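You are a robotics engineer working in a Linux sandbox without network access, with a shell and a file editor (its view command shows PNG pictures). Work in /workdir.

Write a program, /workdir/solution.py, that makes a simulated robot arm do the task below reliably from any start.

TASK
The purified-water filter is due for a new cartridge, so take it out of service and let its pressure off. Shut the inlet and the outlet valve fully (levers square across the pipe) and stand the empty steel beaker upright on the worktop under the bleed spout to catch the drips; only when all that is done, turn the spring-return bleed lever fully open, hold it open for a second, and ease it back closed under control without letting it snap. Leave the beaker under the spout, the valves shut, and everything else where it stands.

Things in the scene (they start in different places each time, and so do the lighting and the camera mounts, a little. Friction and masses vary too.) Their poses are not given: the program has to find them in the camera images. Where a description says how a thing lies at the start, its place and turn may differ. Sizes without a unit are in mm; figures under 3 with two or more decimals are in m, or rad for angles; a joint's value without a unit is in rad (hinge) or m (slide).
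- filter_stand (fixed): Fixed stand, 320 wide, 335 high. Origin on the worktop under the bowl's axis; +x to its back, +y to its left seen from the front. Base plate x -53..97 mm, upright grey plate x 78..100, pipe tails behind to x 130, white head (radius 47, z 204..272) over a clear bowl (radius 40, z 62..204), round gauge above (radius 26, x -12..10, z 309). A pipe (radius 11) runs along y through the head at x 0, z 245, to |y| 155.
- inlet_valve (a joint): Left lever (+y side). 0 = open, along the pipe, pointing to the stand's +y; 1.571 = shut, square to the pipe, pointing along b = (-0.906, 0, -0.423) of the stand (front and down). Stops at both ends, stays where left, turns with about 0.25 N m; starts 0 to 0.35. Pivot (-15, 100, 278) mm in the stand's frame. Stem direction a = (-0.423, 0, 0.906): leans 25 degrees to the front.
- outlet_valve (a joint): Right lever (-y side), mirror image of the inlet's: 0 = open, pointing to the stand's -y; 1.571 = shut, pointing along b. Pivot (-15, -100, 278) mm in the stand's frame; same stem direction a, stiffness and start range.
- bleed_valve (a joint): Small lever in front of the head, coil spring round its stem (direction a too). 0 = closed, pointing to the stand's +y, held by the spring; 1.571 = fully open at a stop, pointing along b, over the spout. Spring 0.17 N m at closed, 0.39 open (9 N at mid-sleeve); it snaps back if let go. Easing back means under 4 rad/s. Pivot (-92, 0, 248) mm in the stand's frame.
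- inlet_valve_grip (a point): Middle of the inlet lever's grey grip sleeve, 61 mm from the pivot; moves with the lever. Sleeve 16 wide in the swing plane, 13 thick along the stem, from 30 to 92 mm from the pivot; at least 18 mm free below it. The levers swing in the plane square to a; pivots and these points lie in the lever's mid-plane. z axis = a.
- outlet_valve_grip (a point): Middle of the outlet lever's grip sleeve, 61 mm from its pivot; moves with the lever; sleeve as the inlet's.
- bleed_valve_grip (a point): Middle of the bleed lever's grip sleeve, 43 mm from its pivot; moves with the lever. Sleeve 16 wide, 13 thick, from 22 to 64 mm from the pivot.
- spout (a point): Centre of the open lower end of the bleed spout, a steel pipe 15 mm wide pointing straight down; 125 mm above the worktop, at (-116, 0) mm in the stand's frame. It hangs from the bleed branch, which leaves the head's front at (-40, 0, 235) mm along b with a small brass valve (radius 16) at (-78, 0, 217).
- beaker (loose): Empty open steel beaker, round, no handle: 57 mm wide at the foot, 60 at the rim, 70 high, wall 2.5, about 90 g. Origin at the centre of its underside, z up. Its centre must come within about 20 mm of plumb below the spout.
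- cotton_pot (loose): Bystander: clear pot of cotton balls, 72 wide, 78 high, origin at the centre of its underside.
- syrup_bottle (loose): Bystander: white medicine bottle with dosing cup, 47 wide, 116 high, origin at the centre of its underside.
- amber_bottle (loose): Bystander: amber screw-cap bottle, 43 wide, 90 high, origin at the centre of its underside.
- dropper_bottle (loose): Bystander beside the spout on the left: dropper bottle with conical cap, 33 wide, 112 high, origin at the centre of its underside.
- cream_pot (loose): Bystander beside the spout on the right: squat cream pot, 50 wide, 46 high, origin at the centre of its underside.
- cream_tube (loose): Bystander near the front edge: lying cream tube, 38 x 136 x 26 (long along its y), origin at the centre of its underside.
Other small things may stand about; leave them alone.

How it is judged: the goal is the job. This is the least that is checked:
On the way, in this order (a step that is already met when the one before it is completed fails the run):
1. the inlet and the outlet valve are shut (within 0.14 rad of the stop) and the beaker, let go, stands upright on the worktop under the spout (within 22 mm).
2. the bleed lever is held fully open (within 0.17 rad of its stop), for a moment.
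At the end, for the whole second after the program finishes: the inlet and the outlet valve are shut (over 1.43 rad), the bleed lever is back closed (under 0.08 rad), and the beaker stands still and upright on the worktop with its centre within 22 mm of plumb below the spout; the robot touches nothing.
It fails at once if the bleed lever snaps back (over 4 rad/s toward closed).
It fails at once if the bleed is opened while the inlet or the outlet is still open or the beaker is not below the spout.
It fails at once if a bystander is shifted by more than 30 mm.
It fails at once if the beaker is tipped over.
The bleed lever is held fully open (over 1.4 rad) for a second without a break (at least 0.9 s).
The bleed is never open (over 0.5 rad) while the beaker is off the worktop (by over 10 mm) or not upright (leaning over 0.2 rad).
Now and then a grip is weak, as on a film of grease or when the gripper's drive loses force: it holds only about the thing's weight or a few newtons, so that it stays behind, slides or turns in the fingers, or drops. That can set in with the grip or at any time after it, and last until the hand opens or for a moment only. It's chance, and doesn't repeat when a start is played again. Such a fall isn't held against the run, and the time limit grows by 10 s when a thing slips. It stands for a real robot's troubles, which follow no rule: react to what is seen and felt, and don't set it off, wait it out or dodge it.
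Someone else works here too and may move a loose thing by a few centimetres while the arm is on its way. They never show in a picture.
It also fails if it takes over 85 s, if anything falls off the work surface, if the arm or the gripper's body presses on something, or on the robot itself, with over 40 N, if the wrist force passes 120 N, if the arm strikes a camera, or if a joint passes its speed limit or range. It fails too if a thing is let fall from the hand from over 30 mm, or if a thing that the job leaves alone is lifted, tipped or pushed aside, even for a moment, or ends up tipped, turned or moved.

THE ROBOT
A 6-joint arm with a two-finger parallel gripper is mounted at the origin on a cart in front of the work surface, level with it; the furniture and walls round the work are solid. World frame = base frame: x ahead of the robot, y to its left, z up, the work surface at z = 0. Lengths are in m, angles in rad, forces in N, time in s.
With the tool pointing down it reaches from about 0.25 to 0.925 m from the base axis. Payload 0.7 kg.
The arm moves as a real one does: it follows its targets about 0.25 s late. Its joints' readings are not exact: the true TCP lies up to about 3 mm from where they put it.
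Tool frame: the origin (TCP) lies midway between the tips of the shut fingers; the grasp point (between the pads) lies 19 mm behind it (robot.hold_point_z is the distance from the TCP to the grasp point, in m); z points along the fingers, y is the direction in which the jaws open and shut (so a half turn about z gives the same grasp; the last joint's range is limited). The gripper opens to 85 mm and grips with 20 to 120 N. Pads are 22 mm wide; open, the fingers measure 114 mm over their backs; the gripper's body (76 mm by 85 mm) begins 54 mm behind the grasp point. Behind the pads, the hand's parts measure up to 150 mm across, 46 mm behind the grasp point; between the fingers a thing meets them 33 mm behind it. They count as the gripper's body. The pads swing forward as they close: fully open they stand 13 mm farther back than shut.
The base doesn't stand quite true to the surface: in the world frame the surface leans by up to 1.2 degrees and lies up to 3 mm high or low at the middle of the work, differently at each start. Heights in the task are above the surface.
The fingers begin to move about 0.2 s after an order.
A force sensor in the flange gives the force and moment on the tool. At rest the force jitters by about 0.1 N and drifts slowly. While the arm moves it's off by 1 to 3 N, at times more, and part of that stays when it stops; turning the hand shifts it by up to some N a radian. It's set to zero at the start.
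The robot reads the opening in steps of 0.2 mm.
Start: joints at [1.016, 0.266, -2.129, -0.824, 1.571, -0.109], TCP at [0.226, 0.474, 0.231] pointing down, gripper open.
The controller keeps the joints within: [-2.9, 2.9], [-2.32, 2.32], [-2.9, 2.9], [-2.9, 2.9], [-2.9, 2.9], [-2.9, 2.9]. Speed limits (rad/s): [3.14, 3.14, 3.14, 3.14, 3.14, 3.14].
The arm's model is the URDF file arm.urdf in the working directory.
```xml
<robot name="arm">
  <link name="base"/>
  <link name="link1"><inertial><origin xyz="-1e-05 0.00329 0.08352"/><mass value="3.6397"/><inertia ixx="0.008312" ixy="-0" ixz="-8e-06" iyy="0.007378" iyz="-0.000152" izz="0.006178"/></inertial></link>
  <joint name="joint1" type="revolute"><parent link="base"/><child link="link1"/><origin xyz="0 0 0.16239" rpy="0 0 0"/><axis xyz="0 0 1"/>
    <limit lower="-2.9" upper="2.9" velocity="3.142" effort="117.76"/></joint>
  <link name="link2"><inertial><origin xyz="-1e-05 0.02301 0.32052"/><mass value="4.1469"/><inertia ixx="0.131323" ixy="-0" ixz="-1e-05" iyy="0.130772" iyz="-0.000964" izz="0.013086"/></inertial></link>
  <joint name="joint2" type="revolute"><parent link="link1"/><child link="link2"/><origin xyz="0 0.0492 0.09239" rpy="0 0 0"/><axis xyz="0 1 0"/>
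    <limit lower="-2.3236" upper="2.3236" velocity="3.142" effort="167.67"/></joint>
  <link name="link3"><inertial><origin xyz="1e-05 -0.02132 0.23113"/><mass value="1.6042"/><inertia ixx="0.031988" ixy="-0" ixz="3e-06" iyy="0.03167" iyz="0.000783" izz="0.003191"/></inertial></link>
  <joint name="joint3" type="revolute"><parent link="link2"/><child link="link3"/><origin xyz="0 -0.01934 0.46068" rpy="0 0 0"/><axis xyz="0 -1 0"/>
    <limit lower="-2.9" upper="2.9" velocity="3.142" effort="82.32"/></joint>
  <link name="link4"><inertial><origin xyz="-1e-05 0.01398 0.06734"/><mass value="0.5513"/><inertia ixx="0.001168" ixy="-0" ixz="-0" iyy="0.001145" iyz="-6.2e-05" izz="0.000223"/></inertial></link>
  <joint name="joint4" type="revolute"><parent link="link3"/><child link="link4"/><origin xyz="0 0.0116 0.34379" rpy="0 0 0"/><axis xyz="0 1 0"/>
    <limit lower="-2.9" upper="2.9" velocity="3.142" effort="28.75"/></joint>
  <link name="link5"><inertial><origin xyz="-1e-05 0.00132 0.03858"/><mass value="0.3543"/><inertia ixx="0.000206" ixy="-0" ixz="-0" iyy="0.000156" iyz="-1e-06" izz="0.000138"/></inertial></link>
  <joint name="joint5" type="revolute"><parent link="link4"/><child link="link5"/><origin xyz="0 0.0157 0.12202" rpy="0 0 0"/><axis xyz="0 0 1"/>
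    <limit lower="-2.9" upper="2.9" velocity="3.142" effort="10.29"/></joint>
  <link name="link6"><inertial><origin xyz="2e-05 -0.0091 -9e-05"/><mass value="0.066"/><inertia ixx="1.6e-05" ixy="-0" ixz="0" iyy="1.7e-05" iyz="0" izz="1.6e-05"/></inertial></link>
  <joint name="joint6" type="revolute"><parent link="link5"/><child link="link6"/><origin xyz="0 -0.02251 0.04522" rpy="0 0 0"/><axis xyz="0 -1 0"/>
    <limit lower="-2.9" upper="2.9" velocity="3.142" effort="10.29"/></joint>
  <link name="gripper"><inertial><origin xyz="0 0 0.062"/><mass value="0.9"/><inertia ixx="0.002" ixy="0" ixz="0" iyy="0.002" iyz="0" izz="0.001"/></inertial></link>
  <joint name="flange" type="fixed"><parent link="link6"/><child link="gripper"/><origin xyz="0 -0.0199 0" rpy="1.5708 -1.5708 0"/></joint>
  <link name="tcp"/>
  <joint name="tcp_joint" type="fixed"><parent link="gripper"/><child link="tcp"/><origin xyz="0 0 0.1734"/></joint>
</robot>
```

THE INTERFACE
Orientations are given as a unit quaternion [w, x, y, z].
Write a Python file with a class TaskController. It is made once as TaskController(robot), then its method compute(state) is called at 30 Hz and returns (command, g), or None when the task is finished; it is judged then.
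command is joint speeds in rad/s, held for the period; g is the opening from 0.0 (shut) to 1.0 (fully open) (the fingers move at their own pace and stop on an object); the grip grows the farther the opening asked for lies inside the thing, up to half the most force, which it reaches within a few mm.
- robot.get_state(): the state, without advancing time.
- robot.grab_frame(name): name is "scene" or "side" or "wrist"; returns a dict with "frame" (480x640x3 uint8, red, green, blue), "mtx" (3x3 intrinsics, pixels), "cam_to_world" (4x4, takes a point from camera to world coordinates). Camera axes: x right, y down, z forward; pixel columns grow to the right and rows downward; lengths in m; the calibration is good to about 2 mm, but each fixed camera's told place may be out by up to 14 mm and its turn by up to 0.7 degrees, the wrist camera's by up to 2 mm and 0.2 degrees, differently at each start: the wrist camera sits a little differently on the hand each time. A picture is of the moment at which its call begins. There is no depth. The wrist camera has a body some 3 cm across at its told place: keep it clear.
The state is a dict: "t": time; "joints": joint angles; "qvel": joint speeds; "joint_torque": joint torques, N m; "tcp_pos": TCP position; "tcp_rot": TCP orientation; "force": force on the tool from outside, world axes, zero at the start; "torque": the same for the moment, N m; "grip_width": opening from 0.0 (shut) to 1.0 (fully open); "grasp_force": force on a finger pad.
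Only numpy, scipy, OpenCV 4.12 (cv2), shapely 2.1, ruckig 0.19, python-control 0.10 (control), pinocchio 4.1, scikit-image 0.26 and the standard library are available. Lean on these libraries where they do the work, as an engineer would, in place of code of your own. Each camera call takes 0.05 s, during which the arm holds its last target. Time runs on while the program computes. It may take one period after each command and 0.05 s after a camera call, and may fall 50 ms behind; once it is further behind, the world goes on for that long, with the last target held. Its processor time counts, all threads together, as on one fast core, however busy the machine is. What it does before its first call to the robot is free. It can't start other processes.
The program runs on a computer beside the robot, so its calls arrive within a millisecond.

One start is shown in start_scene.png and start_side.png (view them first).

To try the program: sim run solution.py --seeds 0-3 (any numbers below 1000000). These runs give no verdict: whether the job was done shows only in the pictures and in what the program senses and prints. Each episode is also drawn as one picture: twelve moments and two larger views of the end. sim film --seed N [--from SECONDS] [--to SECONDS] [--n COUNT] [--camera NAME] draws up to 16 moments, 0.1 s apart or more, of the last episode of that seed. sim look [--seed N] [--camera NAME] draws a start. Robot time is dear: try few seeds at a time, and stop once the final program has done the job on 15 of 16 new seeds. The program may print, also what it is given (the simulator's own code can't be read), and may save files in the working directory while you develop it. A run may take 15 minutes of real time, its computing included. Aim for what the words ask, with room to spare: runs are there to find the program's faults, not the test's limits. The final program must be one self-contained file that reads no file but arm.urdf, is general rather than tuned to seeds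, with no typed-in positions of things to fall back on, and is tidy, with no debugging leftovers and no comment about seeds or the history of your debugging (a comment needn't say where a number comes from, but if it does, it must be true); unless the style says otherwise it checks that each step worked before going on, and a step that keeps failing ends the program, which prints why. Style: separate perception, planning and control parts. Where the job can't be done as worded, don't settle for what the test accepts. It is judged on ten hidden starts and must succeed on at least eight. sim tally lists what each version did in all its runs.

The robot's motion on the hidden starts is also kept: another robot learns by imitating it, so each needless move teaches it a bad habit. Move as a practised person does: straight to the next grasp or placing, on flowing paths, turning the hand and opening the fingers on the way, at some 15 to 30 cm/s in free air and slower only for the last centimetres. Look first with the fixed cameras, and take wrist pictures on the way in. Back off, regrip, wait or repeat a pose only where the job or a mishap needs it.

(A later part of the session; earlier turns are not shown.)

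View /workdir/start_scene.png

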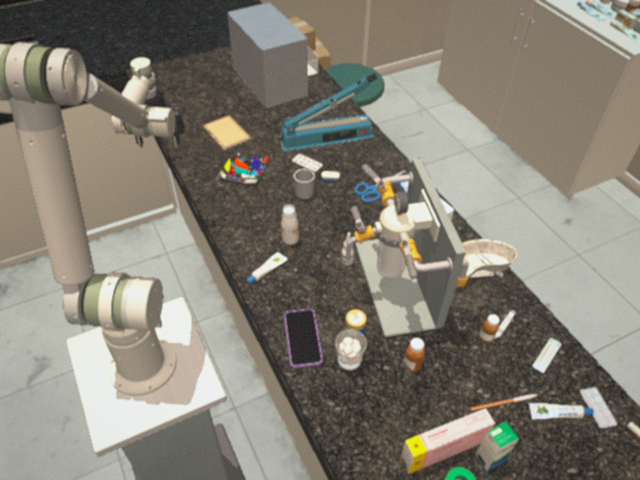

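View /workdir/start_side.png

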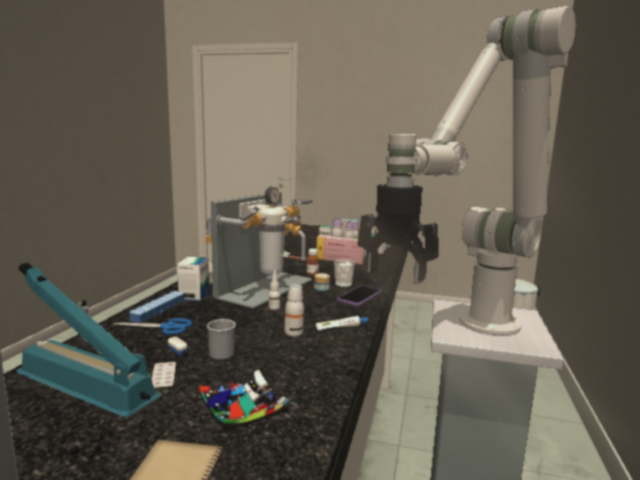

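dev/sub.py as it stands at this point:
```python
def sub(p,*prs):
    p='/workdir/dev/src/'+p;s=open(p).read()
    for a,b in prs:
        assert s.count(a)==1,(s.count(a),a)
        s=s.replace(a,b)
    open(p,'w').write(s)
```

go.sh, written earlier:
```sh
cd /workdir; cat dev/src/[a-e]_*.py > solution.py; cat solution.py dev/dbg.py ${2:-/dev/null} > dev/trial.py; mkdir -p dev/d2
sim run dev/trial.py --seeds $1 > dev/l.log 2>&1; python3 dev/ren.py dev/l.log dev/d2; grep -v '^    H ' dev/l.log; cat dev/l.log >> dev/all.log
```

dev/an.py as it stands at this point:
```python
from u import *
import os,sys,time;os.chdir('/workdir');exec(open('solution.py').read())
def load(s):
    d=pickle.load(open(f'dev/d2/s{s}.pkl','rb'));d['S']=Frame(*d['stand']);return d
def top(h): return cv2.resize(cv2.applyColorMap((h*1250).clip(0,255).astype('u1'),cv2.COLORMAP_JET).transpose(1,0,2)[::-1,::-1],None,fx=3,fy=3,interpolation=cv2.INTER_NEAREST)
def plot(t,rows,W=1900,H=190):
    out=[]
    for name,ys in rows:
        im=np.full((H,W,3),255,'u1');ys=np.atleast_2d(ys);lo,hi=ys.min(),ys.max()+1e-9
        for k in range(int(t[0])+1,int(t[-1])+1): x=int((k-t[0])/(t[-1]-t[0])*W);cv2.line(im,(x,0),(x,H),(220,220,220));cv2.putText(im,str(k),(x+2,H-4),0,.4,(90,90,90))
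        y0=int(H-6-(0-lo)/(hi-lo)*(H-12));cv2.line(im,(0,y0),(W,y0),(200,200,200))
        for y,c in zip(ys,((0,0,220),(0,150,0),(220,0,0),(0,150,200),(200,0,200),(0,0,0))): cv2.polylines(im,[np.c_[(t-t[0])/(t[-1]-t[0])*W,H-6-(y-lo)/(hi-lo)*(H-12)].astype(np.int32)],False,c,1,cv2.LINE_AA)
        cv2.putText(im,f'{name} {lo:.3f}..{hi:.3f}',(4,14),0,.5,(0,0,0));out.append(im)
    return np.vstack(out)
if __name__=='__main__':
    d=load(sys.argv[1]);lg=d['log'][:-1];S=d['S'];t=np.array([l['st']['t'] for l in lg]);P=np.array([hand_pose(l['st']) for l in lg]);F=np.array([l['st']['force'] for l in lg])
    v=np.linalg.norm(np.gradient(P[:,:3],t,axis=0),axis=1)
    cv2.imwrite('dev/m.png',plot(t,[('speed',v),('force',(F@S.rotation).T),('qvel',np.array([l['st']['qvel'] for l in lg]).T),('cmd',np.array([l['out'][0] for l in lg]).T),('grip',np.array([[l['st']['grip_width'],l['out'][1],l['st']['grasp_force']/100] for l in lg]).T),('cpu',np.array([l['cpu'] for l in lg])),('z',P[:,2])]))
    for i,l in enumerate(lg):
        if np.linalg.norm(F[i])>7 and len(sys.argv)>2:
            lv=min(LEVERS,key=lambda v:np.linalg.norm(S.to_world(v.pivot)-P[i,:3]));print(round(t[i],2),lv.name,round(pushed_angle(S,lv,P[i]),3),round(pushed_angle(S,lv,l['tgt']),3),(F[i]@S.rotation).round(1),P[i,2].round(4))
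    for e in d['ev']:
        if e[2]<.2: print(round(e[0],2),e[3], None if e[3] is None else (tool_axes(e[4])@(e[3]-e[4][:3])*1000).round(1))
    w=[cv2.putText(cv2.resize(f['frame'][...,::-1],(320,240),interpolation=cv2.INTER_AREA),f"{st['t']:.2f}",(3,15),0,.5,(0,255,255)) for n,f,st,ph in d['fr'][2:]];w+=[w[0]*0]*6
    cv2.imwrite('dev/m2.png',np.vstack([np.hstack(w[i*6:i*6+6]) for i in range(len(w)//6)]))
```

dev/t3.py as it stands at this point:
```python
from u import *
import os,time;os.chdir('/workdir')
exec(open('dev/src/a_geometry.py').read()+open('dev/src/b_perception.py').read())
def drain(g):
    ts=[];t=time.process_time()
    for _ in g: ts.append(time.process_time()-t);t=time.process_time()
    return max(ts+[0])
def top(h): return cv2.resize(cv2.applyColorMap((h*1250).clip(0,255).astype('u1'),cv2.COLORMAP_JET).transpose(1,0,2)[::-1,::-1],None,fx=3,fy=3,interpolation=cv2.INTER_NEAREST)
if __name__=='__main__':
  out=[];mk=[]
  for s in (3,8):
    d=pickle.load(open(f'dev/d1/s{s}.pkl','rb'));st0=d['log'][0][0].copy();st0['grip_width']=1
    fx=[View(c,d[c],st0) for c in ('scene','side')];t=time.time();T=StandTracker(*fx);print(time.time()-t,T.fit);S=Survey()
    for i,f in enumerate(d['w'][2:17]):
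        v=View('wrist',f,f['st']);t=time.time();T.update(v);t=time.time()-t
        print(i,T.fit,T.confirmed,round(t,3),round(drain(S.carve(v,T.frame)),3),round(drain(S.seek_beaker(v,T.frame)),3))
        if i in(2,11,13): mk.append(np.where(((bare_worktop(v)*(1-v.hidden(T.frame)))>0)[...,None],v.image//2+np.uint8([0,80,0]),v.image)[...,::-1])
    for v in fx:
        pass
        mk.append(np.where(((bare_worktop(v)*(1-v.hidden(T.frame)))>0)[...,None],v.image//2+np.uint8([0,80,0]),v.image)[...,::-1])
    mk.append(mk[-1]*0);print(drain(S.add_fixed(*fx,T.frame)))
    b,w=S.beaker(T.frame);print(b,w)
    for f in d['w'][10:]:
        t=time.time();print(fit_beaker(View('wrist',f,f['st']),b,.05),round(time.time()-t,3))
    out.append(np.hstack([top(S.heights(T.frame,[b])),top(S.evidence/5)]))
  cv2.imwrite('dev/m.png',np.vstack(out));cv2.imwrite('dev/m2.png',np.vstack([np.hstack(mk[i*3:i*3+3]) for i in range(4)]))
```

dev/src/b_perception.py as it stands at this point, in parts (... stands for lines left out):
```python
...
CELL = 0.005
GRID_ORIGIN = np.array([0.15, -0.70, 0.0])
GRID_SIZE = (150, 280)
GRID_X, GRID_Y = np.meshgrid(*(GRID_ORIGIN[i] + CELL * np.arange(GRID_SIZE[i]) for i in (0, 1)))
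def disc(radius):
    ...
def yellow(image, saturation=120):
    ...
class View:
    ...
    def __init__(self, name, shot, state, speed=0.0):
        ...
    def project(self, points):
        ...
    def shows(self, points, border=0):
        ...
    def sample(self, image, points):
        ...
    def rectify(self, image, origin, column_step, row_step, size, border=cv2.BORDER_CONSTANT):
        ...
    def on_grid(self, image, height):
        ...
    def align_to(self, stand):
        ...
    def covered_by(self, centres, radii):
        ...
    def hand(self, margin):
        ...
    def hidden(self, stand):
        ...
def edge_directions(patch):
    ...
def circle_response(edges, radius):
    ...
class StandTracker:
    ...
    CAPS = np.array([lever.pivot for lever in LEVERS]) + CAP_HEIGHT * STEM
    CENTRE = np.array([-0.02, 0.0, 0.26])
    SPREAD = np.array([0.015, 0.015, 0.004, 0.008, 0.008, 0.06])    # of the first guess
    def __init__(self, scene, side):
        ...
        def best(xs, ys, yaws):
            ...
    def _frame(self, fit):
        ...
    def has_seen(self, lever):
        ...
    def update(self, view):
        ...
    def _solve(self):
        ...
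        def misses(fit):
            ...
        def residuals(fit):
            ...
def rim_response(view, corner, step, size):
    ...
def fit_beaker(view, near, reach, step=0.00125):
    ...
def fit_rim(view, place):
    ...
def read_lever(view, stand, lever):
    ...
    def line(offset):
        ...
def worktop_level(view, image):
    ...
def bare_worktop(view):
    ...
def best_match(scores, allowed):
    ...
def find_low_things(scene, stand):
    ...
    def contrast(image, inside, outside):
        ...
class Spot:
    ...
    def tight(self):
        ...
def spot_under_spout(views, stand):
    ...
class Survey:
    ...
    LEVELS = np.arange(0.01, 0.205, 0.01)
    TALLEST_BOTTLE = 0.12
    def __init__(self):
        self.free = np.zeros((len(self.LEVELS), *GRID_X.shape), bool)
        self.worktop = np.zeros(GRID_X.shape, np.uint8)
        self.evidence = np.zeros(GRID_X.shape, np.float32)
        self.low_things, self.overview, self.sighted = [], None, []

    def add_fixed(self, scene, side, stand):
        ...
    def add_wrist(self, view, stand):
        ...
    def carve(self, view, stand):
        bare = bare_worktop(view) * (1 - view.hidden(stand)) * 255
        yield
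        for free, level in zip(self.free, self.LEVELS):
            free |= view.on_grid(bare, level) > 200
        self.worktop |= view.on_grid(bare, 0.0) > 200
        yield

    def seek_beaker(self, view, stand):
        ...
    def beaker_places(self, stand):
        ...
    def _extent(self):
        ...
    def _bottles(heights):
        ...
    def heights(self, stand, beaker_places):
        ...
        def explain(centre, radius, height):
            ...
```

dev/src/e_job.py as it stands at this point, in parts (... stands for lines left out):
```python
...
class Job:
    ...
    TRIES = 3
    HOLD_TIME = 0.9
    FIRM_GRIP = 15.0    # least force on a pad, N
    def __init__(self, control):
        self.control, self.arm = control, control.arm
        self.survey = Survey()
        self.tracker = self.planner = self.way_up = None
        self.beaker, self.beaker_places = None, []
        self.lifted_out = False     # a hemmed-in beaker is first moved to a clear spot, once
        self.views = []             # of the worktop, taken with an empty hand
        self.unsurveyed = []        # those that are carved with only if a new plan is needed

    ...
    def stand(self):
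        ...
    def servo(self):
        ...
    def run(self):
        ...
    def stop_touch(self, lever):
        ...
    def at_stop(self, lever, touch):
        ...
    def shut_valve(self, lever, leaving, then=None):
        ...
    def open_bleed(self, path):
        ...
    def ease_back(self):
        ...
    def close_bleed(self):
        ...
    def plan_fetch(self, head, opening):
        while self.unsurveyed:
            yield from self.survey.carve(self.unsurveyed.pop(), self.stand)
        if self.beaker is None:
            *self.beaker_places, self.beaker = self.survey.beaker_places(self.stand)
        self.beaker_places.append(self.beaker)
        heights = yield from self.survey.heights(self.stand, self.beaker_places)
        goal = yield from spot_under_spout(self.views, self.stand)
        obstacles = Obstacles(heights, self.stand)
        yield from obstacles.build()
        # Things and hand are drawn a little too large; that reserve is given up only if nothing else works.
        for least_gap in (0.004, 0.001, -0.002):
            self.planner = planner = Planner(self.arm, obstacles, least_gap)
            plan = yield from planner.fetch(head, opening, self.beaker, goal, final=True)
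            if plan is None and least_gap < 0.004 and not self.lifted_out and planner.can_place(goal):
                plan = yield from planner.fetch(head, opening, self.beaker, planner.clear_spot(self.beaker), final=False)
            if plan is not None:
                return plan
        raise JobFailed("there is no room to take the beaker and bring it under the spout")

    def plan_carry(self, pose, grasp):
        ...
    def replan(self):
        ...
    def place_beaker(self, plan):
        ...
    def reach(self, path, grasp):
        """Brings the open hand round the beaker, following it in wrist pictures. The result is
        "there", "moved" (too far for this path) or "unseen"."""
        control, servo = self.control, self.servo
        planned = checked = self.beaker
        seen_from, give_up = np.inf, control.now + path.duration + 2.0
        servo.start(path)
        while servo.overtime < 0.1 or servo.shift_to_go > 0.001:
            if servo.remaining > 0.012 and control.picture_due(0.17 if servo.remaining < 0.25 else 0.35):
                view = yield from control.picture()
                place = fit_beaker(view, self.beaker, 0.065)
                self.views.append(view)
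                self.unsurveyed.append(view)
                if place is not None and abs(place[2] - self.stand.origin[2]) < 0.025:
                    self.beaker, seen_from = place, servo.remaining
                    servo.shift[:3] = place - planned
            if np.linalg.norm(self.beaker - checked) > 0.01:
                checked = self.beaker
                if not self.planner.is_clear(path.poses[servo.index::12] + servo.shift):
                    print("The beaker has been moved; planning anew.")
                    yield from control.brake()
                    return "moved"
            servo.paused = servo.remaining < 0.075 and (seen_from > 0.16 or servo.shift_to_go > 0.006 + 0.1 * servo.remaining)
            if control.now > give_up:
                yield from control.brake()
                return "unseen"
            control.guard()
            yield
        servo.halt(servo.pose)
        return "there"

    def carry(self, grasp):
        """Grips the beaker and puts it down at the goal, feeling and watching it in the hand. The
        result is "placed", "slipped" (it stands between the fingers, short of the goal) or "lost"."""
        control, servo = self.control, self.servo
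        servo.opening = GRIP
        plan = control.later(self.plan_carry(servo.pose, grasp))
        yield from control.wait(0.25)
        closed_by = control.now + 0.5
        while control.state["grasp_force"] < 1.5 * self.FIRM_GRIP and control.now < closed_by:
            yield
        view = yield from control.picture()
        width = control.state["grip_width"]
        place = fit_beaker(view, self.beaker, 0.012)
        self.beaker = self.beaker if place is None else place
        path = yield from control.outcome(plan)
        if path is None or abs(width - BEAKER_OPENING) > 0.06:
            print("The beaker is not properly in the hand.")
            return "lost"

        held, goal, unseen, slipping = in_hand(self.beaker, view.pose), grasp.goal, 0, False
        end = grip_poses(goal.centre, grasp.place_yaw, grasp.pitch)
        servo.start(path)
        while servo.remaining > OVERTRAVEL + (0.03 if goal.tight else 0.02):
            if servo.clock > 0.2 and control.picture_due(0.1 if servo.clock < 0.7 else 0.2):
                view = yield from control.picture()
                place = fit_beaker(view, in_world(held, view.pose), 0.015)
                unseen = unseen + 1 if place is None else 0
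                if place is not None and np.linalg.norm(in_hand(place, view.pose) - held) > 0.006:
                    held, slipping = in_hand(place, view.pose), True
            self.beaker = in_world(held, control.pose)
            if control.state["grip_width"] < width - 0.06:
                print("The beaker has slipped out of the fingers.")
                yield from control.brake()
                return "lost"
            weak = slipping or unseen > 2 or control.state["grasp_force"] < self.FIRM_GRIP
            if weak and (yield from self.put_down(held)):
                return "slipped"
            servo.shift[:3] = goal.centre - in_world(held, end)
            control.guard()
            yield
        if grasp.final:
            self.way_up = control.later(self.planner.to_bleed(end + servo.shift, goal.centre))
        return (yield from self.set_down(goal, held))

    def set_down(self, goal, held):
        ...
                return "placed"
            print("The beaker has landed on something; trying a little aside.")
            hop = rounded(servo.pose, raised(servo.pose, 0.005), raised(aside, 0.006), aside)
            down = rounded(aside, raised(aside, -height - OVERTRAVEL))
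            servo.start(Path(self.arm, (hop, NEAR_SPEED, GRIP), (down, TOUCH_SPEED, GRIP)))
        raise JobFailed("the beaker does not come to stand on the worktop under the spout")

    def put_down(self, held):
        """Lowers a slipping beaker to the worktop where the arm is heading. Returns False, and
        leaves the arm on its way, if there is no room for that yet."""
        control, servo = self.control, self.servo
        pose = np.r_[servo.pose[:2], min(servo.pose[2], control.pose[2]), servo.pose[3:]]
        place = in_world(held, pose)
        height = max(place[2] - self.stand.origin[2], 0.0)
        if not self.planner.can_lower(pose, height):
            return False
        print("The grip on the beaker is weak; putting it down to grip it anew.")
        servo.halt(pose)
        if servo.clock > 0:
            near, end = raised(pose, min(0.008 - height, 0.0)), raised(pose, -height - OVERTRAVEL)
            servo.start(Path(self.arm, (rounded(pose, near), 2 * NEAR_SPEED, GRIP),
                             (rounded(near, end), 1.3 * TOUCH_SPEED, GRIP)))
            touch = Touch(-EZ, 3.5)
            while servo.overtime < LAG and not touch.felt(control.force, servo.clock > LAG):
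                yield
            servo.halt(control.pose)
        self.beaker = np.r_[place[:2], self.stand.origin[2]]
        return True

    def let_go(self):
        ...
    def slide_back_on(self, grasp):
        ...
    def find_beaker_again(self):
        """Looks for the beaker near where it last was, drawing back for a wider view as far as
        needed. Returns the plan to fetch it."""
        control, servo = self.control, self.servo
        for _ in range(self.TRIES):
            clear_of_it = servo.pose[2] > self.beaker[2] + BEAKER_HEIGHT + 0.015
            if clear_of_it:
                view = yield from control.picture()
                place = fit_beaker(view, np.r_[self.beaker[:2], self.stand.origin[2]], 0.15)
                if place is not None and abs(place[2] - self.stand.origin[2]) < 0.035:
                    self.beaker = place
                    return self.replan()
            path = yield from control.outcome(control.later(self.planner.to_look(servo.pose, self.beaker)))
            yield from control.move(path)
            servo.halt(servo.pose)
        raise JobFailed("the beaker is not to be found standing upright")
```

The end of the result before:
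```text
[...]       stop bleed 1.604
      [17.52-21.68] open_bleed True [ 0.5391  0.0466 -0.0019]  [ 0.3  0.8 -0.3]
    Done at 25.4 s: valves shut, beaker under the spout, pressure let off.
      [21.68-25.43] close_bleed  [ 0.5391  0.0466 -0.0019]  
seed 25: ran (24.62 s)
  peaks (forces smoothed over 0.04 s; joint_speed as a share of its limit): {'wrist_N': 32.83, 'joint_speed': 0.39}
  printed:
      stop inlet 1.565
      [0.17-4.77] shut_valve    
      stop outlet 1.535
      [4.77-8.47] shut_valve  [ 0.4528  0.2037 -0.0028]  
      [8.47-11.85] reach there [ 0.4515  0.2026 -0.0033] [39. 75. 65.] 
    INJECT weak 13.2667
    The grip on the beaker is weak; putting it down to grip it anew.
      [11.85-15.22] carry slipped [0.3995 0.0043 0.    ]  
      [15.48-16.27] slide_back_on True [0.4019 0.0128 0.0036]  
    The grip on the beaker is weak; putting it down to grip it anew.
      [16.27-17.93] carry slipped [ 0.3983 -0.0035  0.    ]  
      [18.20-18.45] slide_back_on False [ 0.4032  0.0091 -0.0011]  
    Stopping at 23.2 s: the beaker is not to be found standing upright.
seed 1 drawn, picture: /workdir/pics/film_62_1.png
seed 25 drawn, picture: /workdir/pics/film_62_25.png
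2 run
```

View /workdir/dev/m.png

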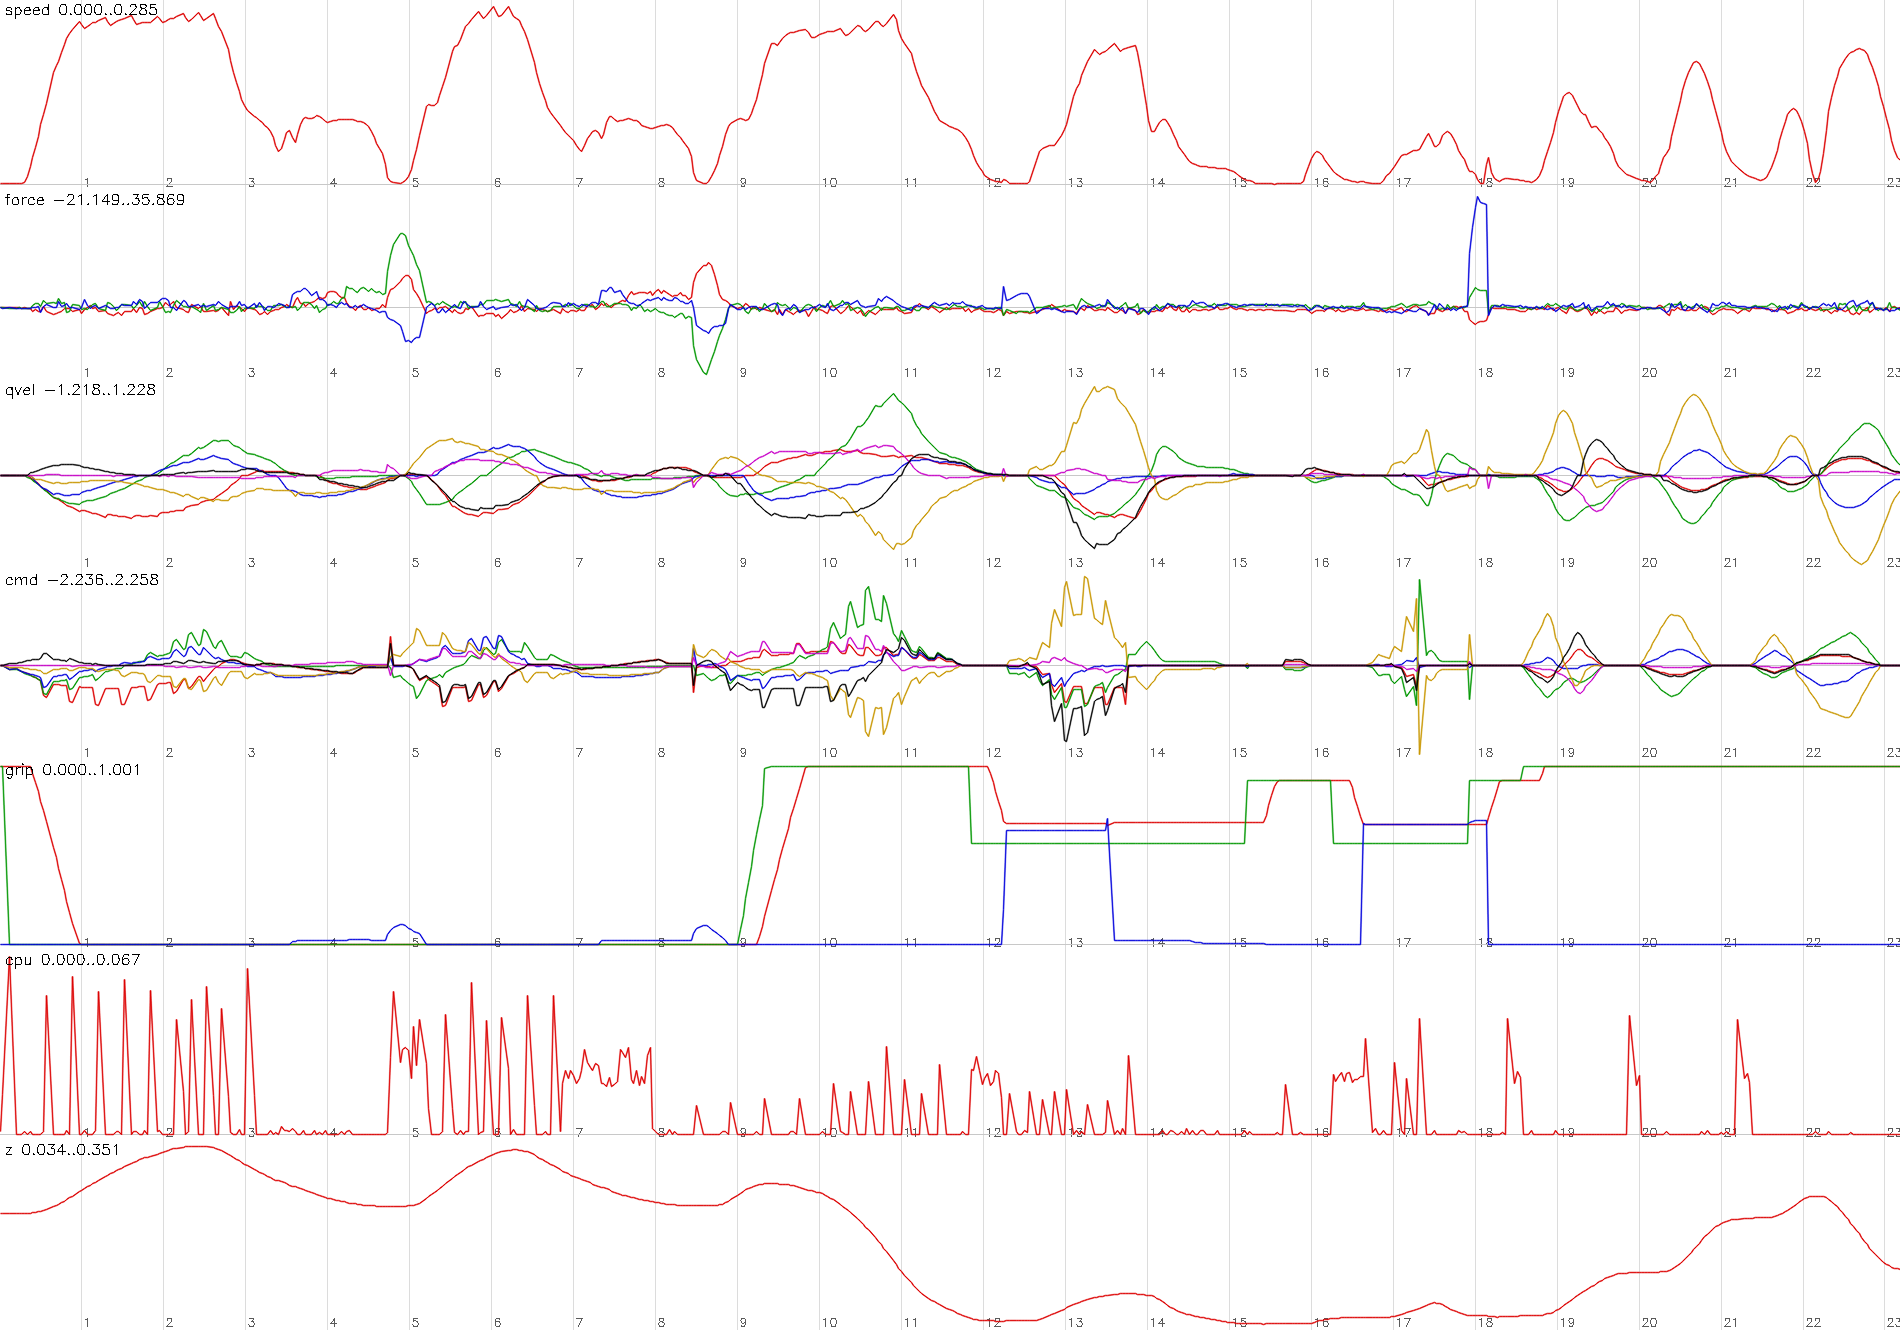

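```bash
cd /workdir/dev; python3 an.py 25 | tail -22; python3 - <<'E'
from an import *
d=load(25);w=[cv2.putText(cv2.resize(f['frame'][...,::-1],(480,360),interpolation=cv2.INTER_AREA),f"{st['t']:.2f}",(3,15),0,.5,(0,255,255)) for n,f,st,ph in d['fr'][-12:]]
cv2.imwrite('dev/m2.png',np.vstack([np.hstack(w[i*4:i*4+4]) for i in range(3)]))
E
```

View /workdir/dev/m2.png

```text
10.43 [ 0.4517  0.2031 -0.0035] [ -26.  -107.8  275.4]
10.65 [ 0.4519  0.2026 -0.0033] [-38.7 -59.6 235.3]
10.87 [ 0.4519  0.2028 -0.0039] [-52.  -29.7 183.3]
11.08 [ 0.4519  0.2027 -0.0037] [-55.  -10.3 127.3]
11.3 [ 0.4516  0.2027 -0.0036] [-50.9  -4.2  84.1]
11.52 [ 0.4515  0.2026 -0.0033] [-47.7  -2.4  55.6]
12.37 [ 0.4511  0.2032 -0.003 ] [-41.5  -1.1  17. ]
12.62 [ 0.4511  0.2032 -0.0029] [-41.4  -1.1  16.9]
12.77 [0.4522 0.203  0.0016] [-41.4  -1.   17. ]
12.92 [0.4515 0.2031 0.0105] [-41.4  -1.1  17.2]
13.07 [0.4494 0.1985 0.0206] [-41.3  -1.   16.9]
13.32 [0.4428 0.1644 0.0351] [-41.2  -1.   16.9]
13.57 [0.432  0.1172 0.0416] [-40.2  -1.3  20.6]
13.82 [0.4177 0.064  0.0447] [-40.3  -1.2  19.8]
15.73 [0.4019 0.0128 0.0036] [-26.5  -0.8  16.3]
16.72 None None
17.07 None None
17.22 None None
17.37 None None
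18.45 [ 0.4032  0.0091 -0.0011] [-38.3   1.4  30.2]
19.93 None None
21.25 None None
```

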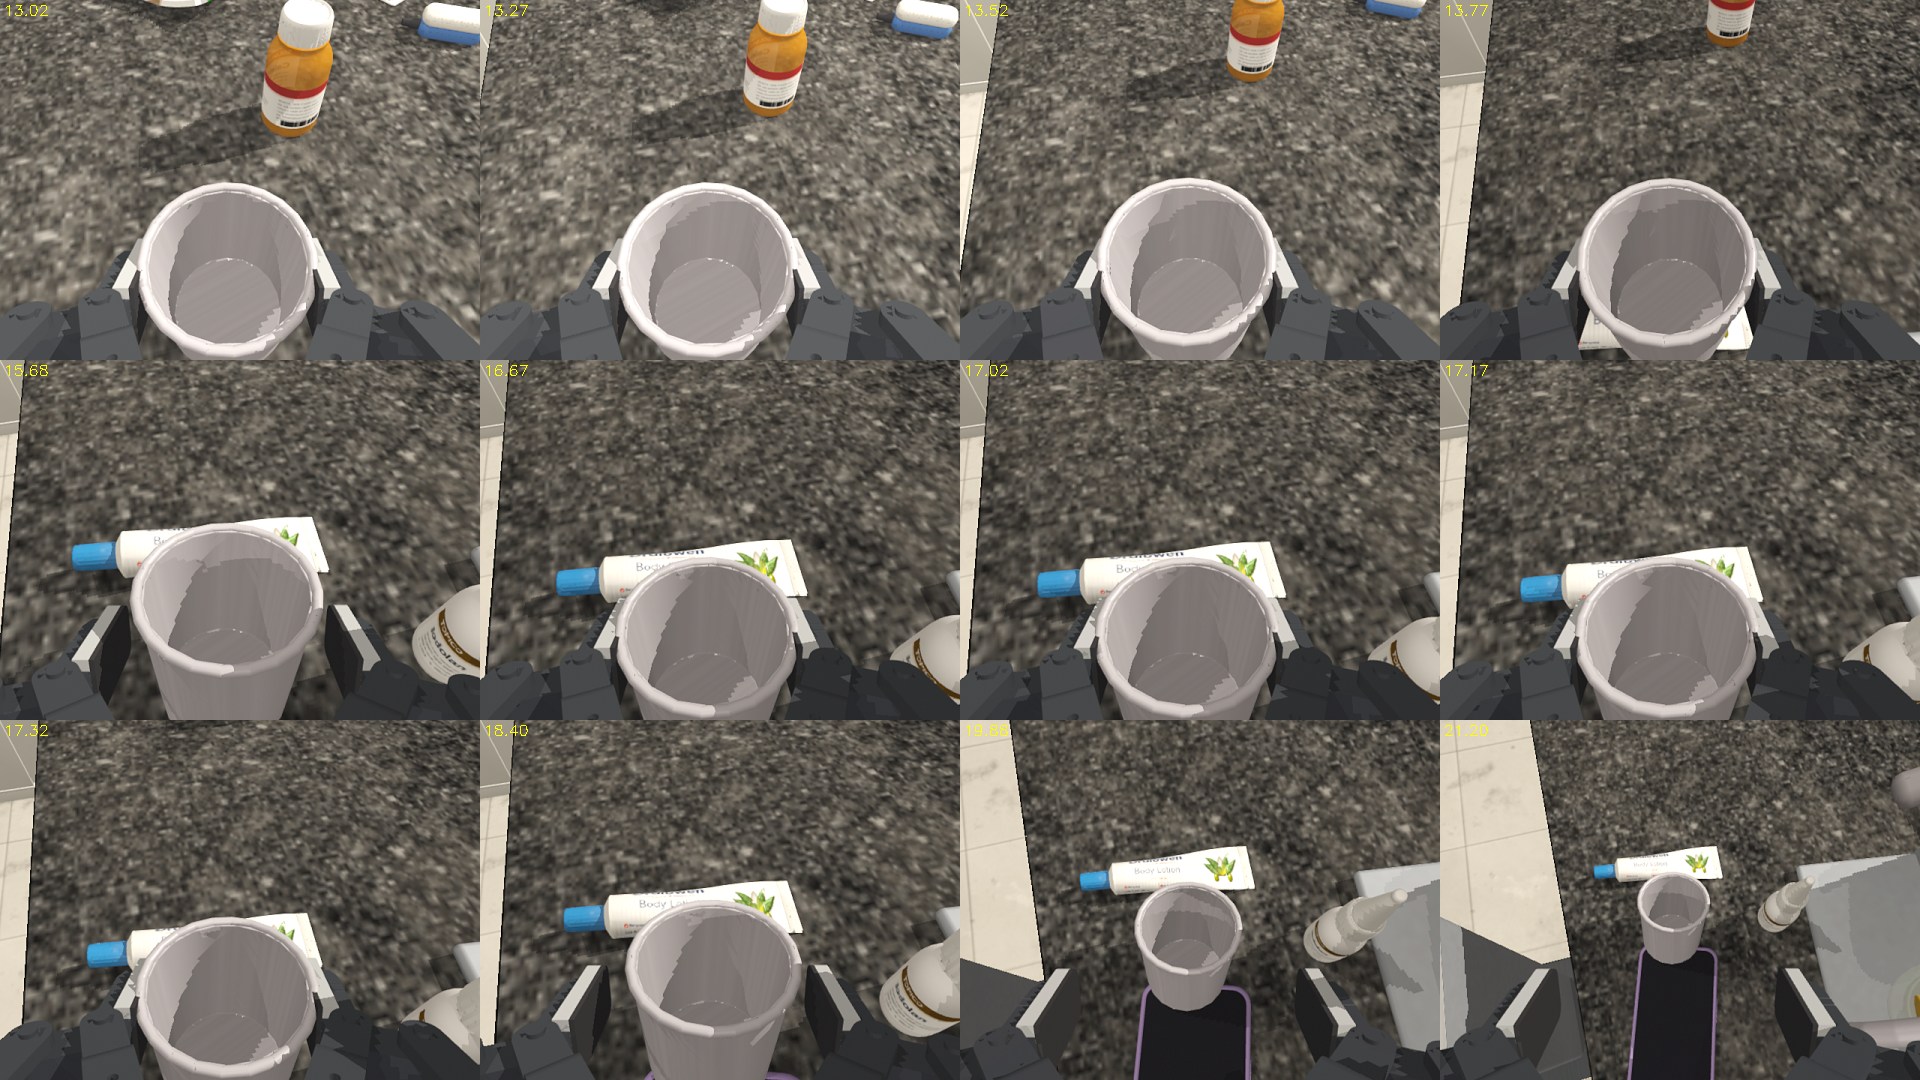

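```bash
cd /workdir/dev; cat > t23.py <<'E'
from an import *
o=[]
for s in sys.argv[1:]:
    d=load(s);S=d['S'];ph=[f[3] for f in d['fr']];fr=d['fr'][:ph.index('carry')];V=[View(n,f,st) for n,f,st,_ in fr];V[0].align_to(S)
    w=sum(v.on_grid(bare_worktop(v)*(1-v.hidden(S))*255,0.)>200 for v in V[2:])
    v=V[0];g=v.grey.astype('f4');lev=worktop_level(v,v.grey);sd=np.sqrt((cv2.blur(g*g,(7,7))-cv2.blur(g,(7,7))**2).clip(0))/cv2.blur(g+1,(7,7))
    sm=cv2.dilate(cv2.morphologyEx((sd<.06).astype('u1'),cv2.MORPH_OPEN,disc(3)),disc(8))
    b=v.on_grid(bare_worktop(v)*(1-v.hidden(S))*(1-sm)*255,0.)>200
    T=lambda x:cv2.resize(x.transpose(1,0,2)[::-1,::-1],None,fx=3,fy=3,interpolation=cv2.INTER_NEAREST)[110:400,130:730]
    im=np.dstack([b*200,(w>0)*255,0*w]).astype('u1')
    for l in d['log']:
        if l['phase']=='carry': c=((np.array(l['st']['tcp_pos'])-GRID_ORIGIN)/CELL).astype(int);im[c[1],c[0]]=(0,0,255)
    o.append(np.hstack([T(im),T(v.on_grid(v.image,0.)[...,::-1])[:,150:480]]))
cv2.imwrite('dev/m.png',np.vstack([np.hstack(o[i*2:i*2+2]) for i in range(len(o)//2)]))
E
python3 t23.py 25 1 3 4 6 7 11 13 0 5
```

View /workdir/dev/m.png

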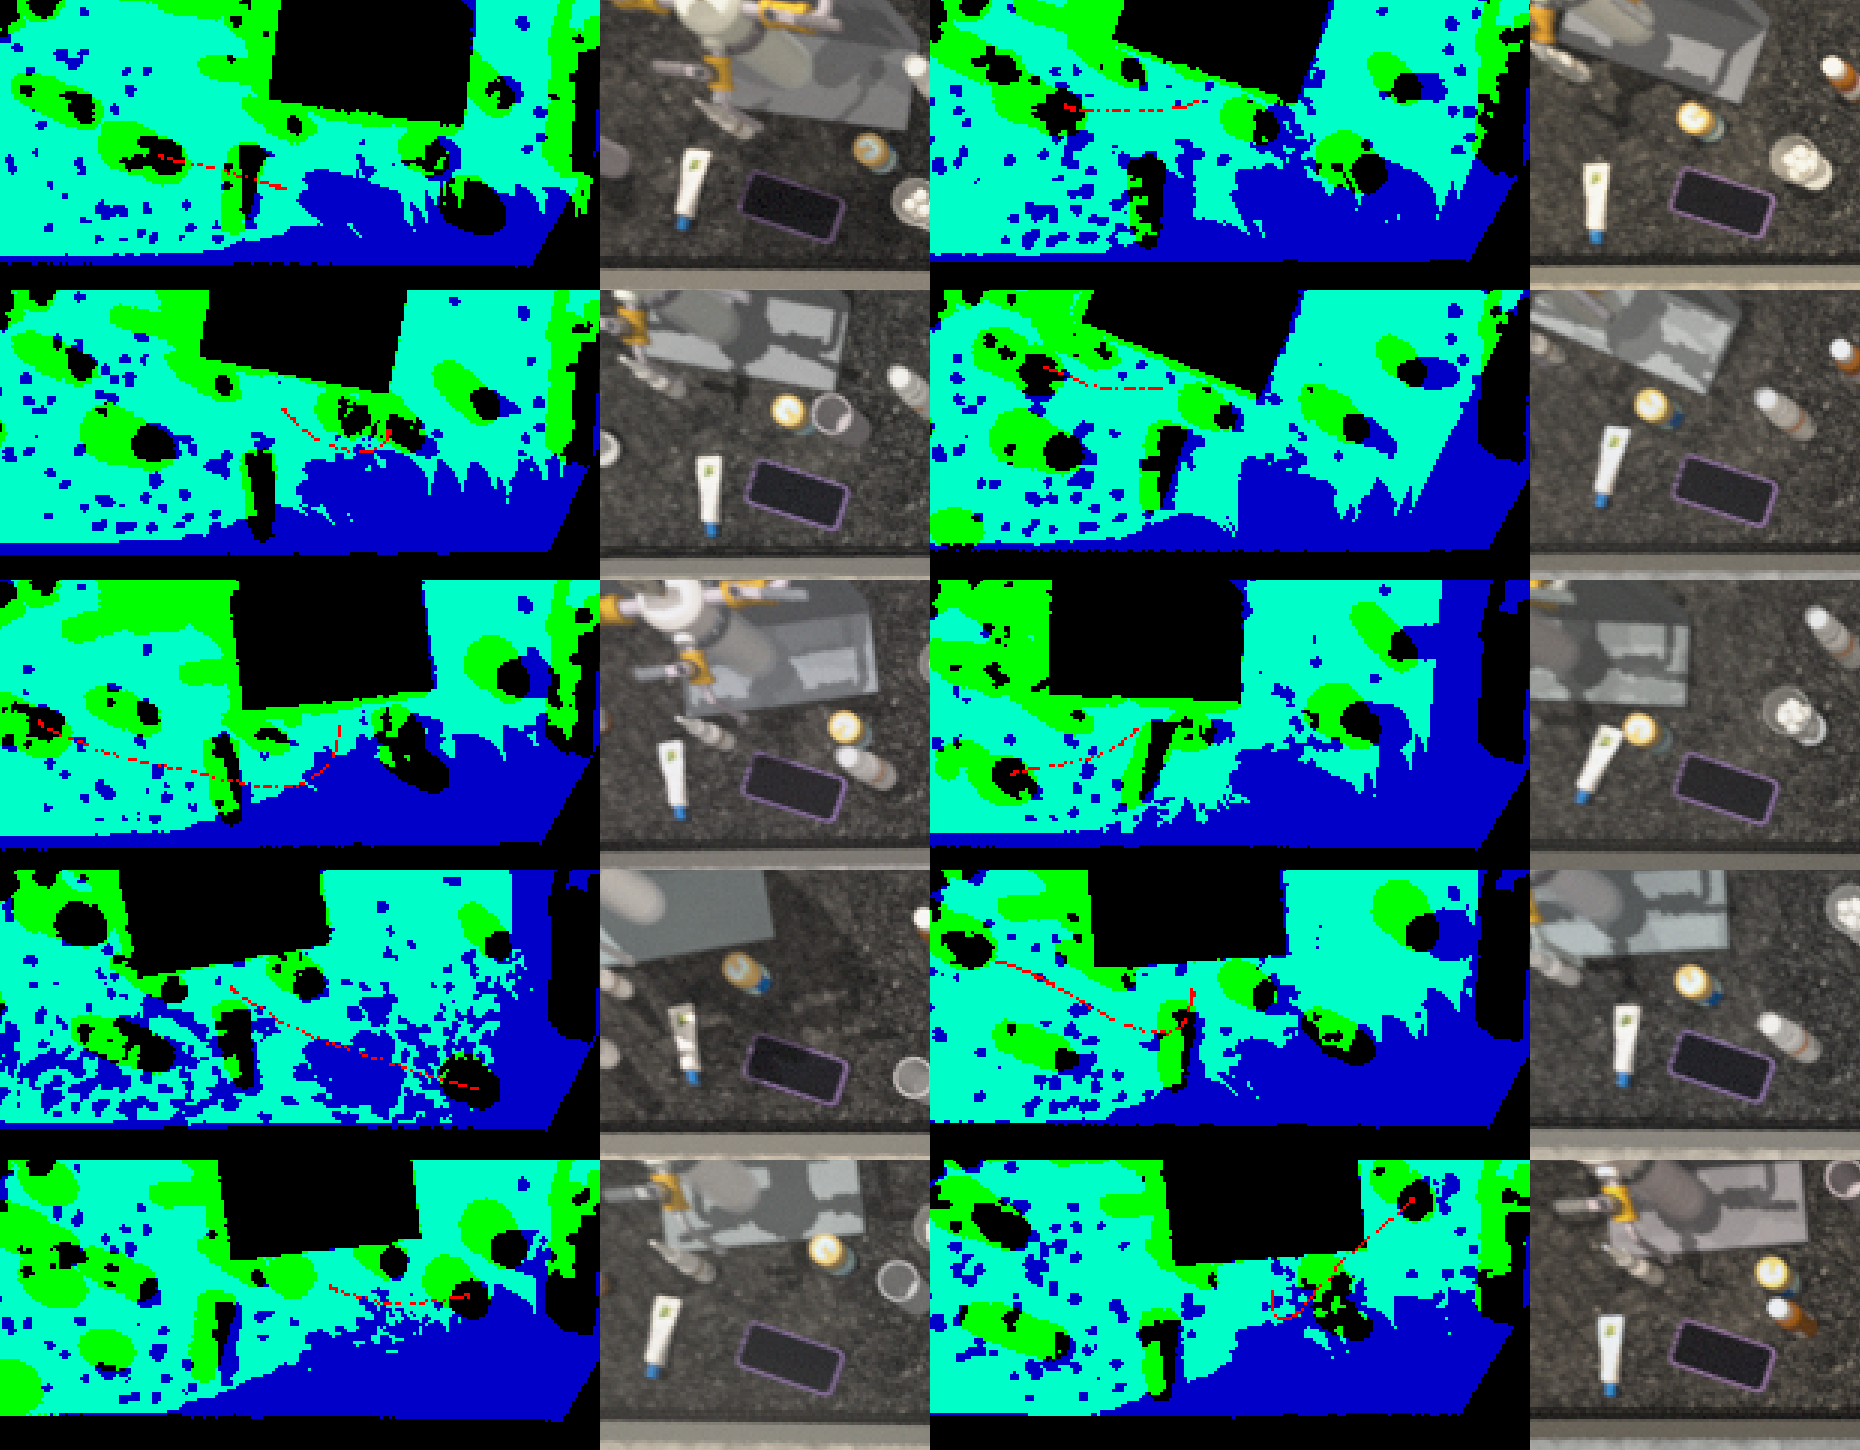

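```bash
cd /workdir/dev; python3 - <<'E'
from sub import sub
sub('b_perception.py',
('''        self.evidence = np.zeros(GRID_X.shape, np.float32)
''','''        self.seen_close = np.zeros(GRID_X.shape, bool)      # only close views tell flat, dark things from it
        self.evidence = np.zeros(GRID_X.shape, np.float32)
'''),
('''        self.worktop |= view.on_grid(bare, 0.0) > 200
        yield
''','''        ground = view.on_grid(bare, 0.0) > 200
        self.worktop |= ground
        self.seen_close |= ground & view.on_hand
        yield

    def is_bare(self, place, vacated):
        """Whether the beaker would stand on nothing but worktop here; it has come from vacated."""
        def around(centre, radius):
            return np.hypot(GRID_X - centre[0], GRID_Y - centre[1]) < radius

        unknown = ~(self.seen_close | around(vacated, BEAKER_RADIUS + 0.012))
        patches = cv2.morphologyEx(unknown.astype(np.uint8), cv2.MORPH_OPEN, disc(4))
        return not patches[around(place, BEAKER_RADIUS + 0.004)].any()
'''))
sub('e_job.py',
('''        self.unsurveyed = []        # those that are carved with only if a new plan is needed
''',''),
('''        while self.unsurveyed:
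            yield from self.survey.carve(self.unsurveyed.pop(), self.stand)
''',''),
('''                self.unsurveyed.append(view)
''','''                control.later(self.survey.carve(view, self.stand))
'''),
('''        held, goal, unseen, slipping = in_hand(self.beaker, view.pose), grasp.goal, 0, False
''','''        origin, goal, held = self.beaker, grasp.goal, in_hand(self.beaker, view.pose)
        watching, unseen, slipping = place is not None, 0, False
'''),
('''            if servo.clock > 0.2 and control.picture_due(0.1''','''            if watching and servo.clock > 0.2 and control.picture_due(0.1'''),
('self.put_down(held))','self.put_down(held, origin, goal.centre))'),
('''    def put_down(self, held):
        """Lowers a slipping beaker to the worktop where the arm is heading. Returns False, and
        leaves the arm on its way, if there is no room for that yet."""''','''    def put_down(self, held, origin, goal):
        """Lowers a beaker that slips on its way from origin to goal. Returns False, and leaves
        the arm on its way, if there is no room for that yet."""'''),
('''        height = max(place[2] - self.stand.origin[2], 0.0)
        if not self.planner.can_lower(pose, height):
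''','''        ground = np.average([origin[2], goal[2]], weights=np.linalg.norm([goal - place, origin - place], axis=1))
        height = max(place[2] - ground, 0.0)
        if servo.clock > 0 and not (self.survey.is_bare(place, origin) and self.planner.can_lower(pose, height)):
'''),
('min(0.008 - height, 0.0)','min(0.01 - height, 0.0)'),
('''        self.beaker = np.r_[place[:2], self.stand.origin[2]]
        return True''','''        self.beaker = np.r_[place[:2], ground]
        return True'''),
('''                place = fit_beaker(view, np.r_[self.beaker[:2], self.stand.origin[2]], 0.15)
''','''                place = fit_beaker(view, np.r_[self.beaker[:2], self.stand.origin[2]], 0.15)
'''),
)
E
cd ..; bash dev/go.sh 25,6 dev/inject.py
```

```text
seed 25: ran (25.52 s, 0.13 s of it while the program computed)
  peaks (forces smoothed over 0.04 s; joint_speed as a share of its limit): {'wrist_N': 28.36, 'joint_speed': 0.49}
  printed:
      stop inlet 1.565
      [0.17-4.77] shut_valve    
      stop outlet 1.535
      [4.77-8.47] shut_valve  [ 0.4528  0.2037 -0.0028]  
      [8.47-11.85] reach there [ 0.4515  0.2026 -0.0033] [39. 75. 65.] 
    INJECT weak 13.2667
      [11.85-15.65] carry placed [ 0.4673 -0.1172 -0.001 ]  
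      stop bleed 1.614
      [15.92-20.30] open_bleed True [ 4.672e-01 -1.186e-01 -1.000e-04]  [ 0.9 -1.4 -0.2]
    Done at 24.0 s: valves shut, beaker under the spout, pressure let off.
      [20.30-23.98] close_bleed  [ 4.672e-01 -1.186e-01 -1.000e-04]  
seed 6: ran (29.18 s)
  peaks (forces smoothed over 0.04 s; joint_speed as a share of its limit): {'wrist_N': 27.38, 'joint_speed': 0.49}
  printed:
      stop inlet 1.495
      [0.17-4.32] shut_valve    
      stop outlet 1.575
      [4.32-8.12] shut_valve  [0.4752 0.404  0.005 ]  
      [8.12-11.92] reach there [0.4746 0.4037 0.0041] [39. 65. 65.] 
    INJECT drop 12.6833
    The grip on the beaker is weak; putting it down to grip it anew.
      [11.92-13.25] carry slipped [0.4676 0.3899 0.0039]  
      [13.52-14.43] slide_back_on True [0.4707 0.3989 0.004 ]  
      [14.43-19.70] carry placed [ 0.4642 -0.0929  0.0023]  
      stop bleed 1.565
      [19.97-24.13] open_bleed True [ 0.4638 -0.094   0.0026]  [ 9.2 -3.3  0.2]
    Done at 27.8 s: valves shut, beaker under the spout, pressure let off.
      [24.13-27.78] close_bleed  [ 0.4638 -0.094   0.0026]  
seed 6 drawn, picture: /workdir/pics/film_64_6.png
seed 25 drawn, picture: /workdir/pics/film_64_25.png
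2 run
```

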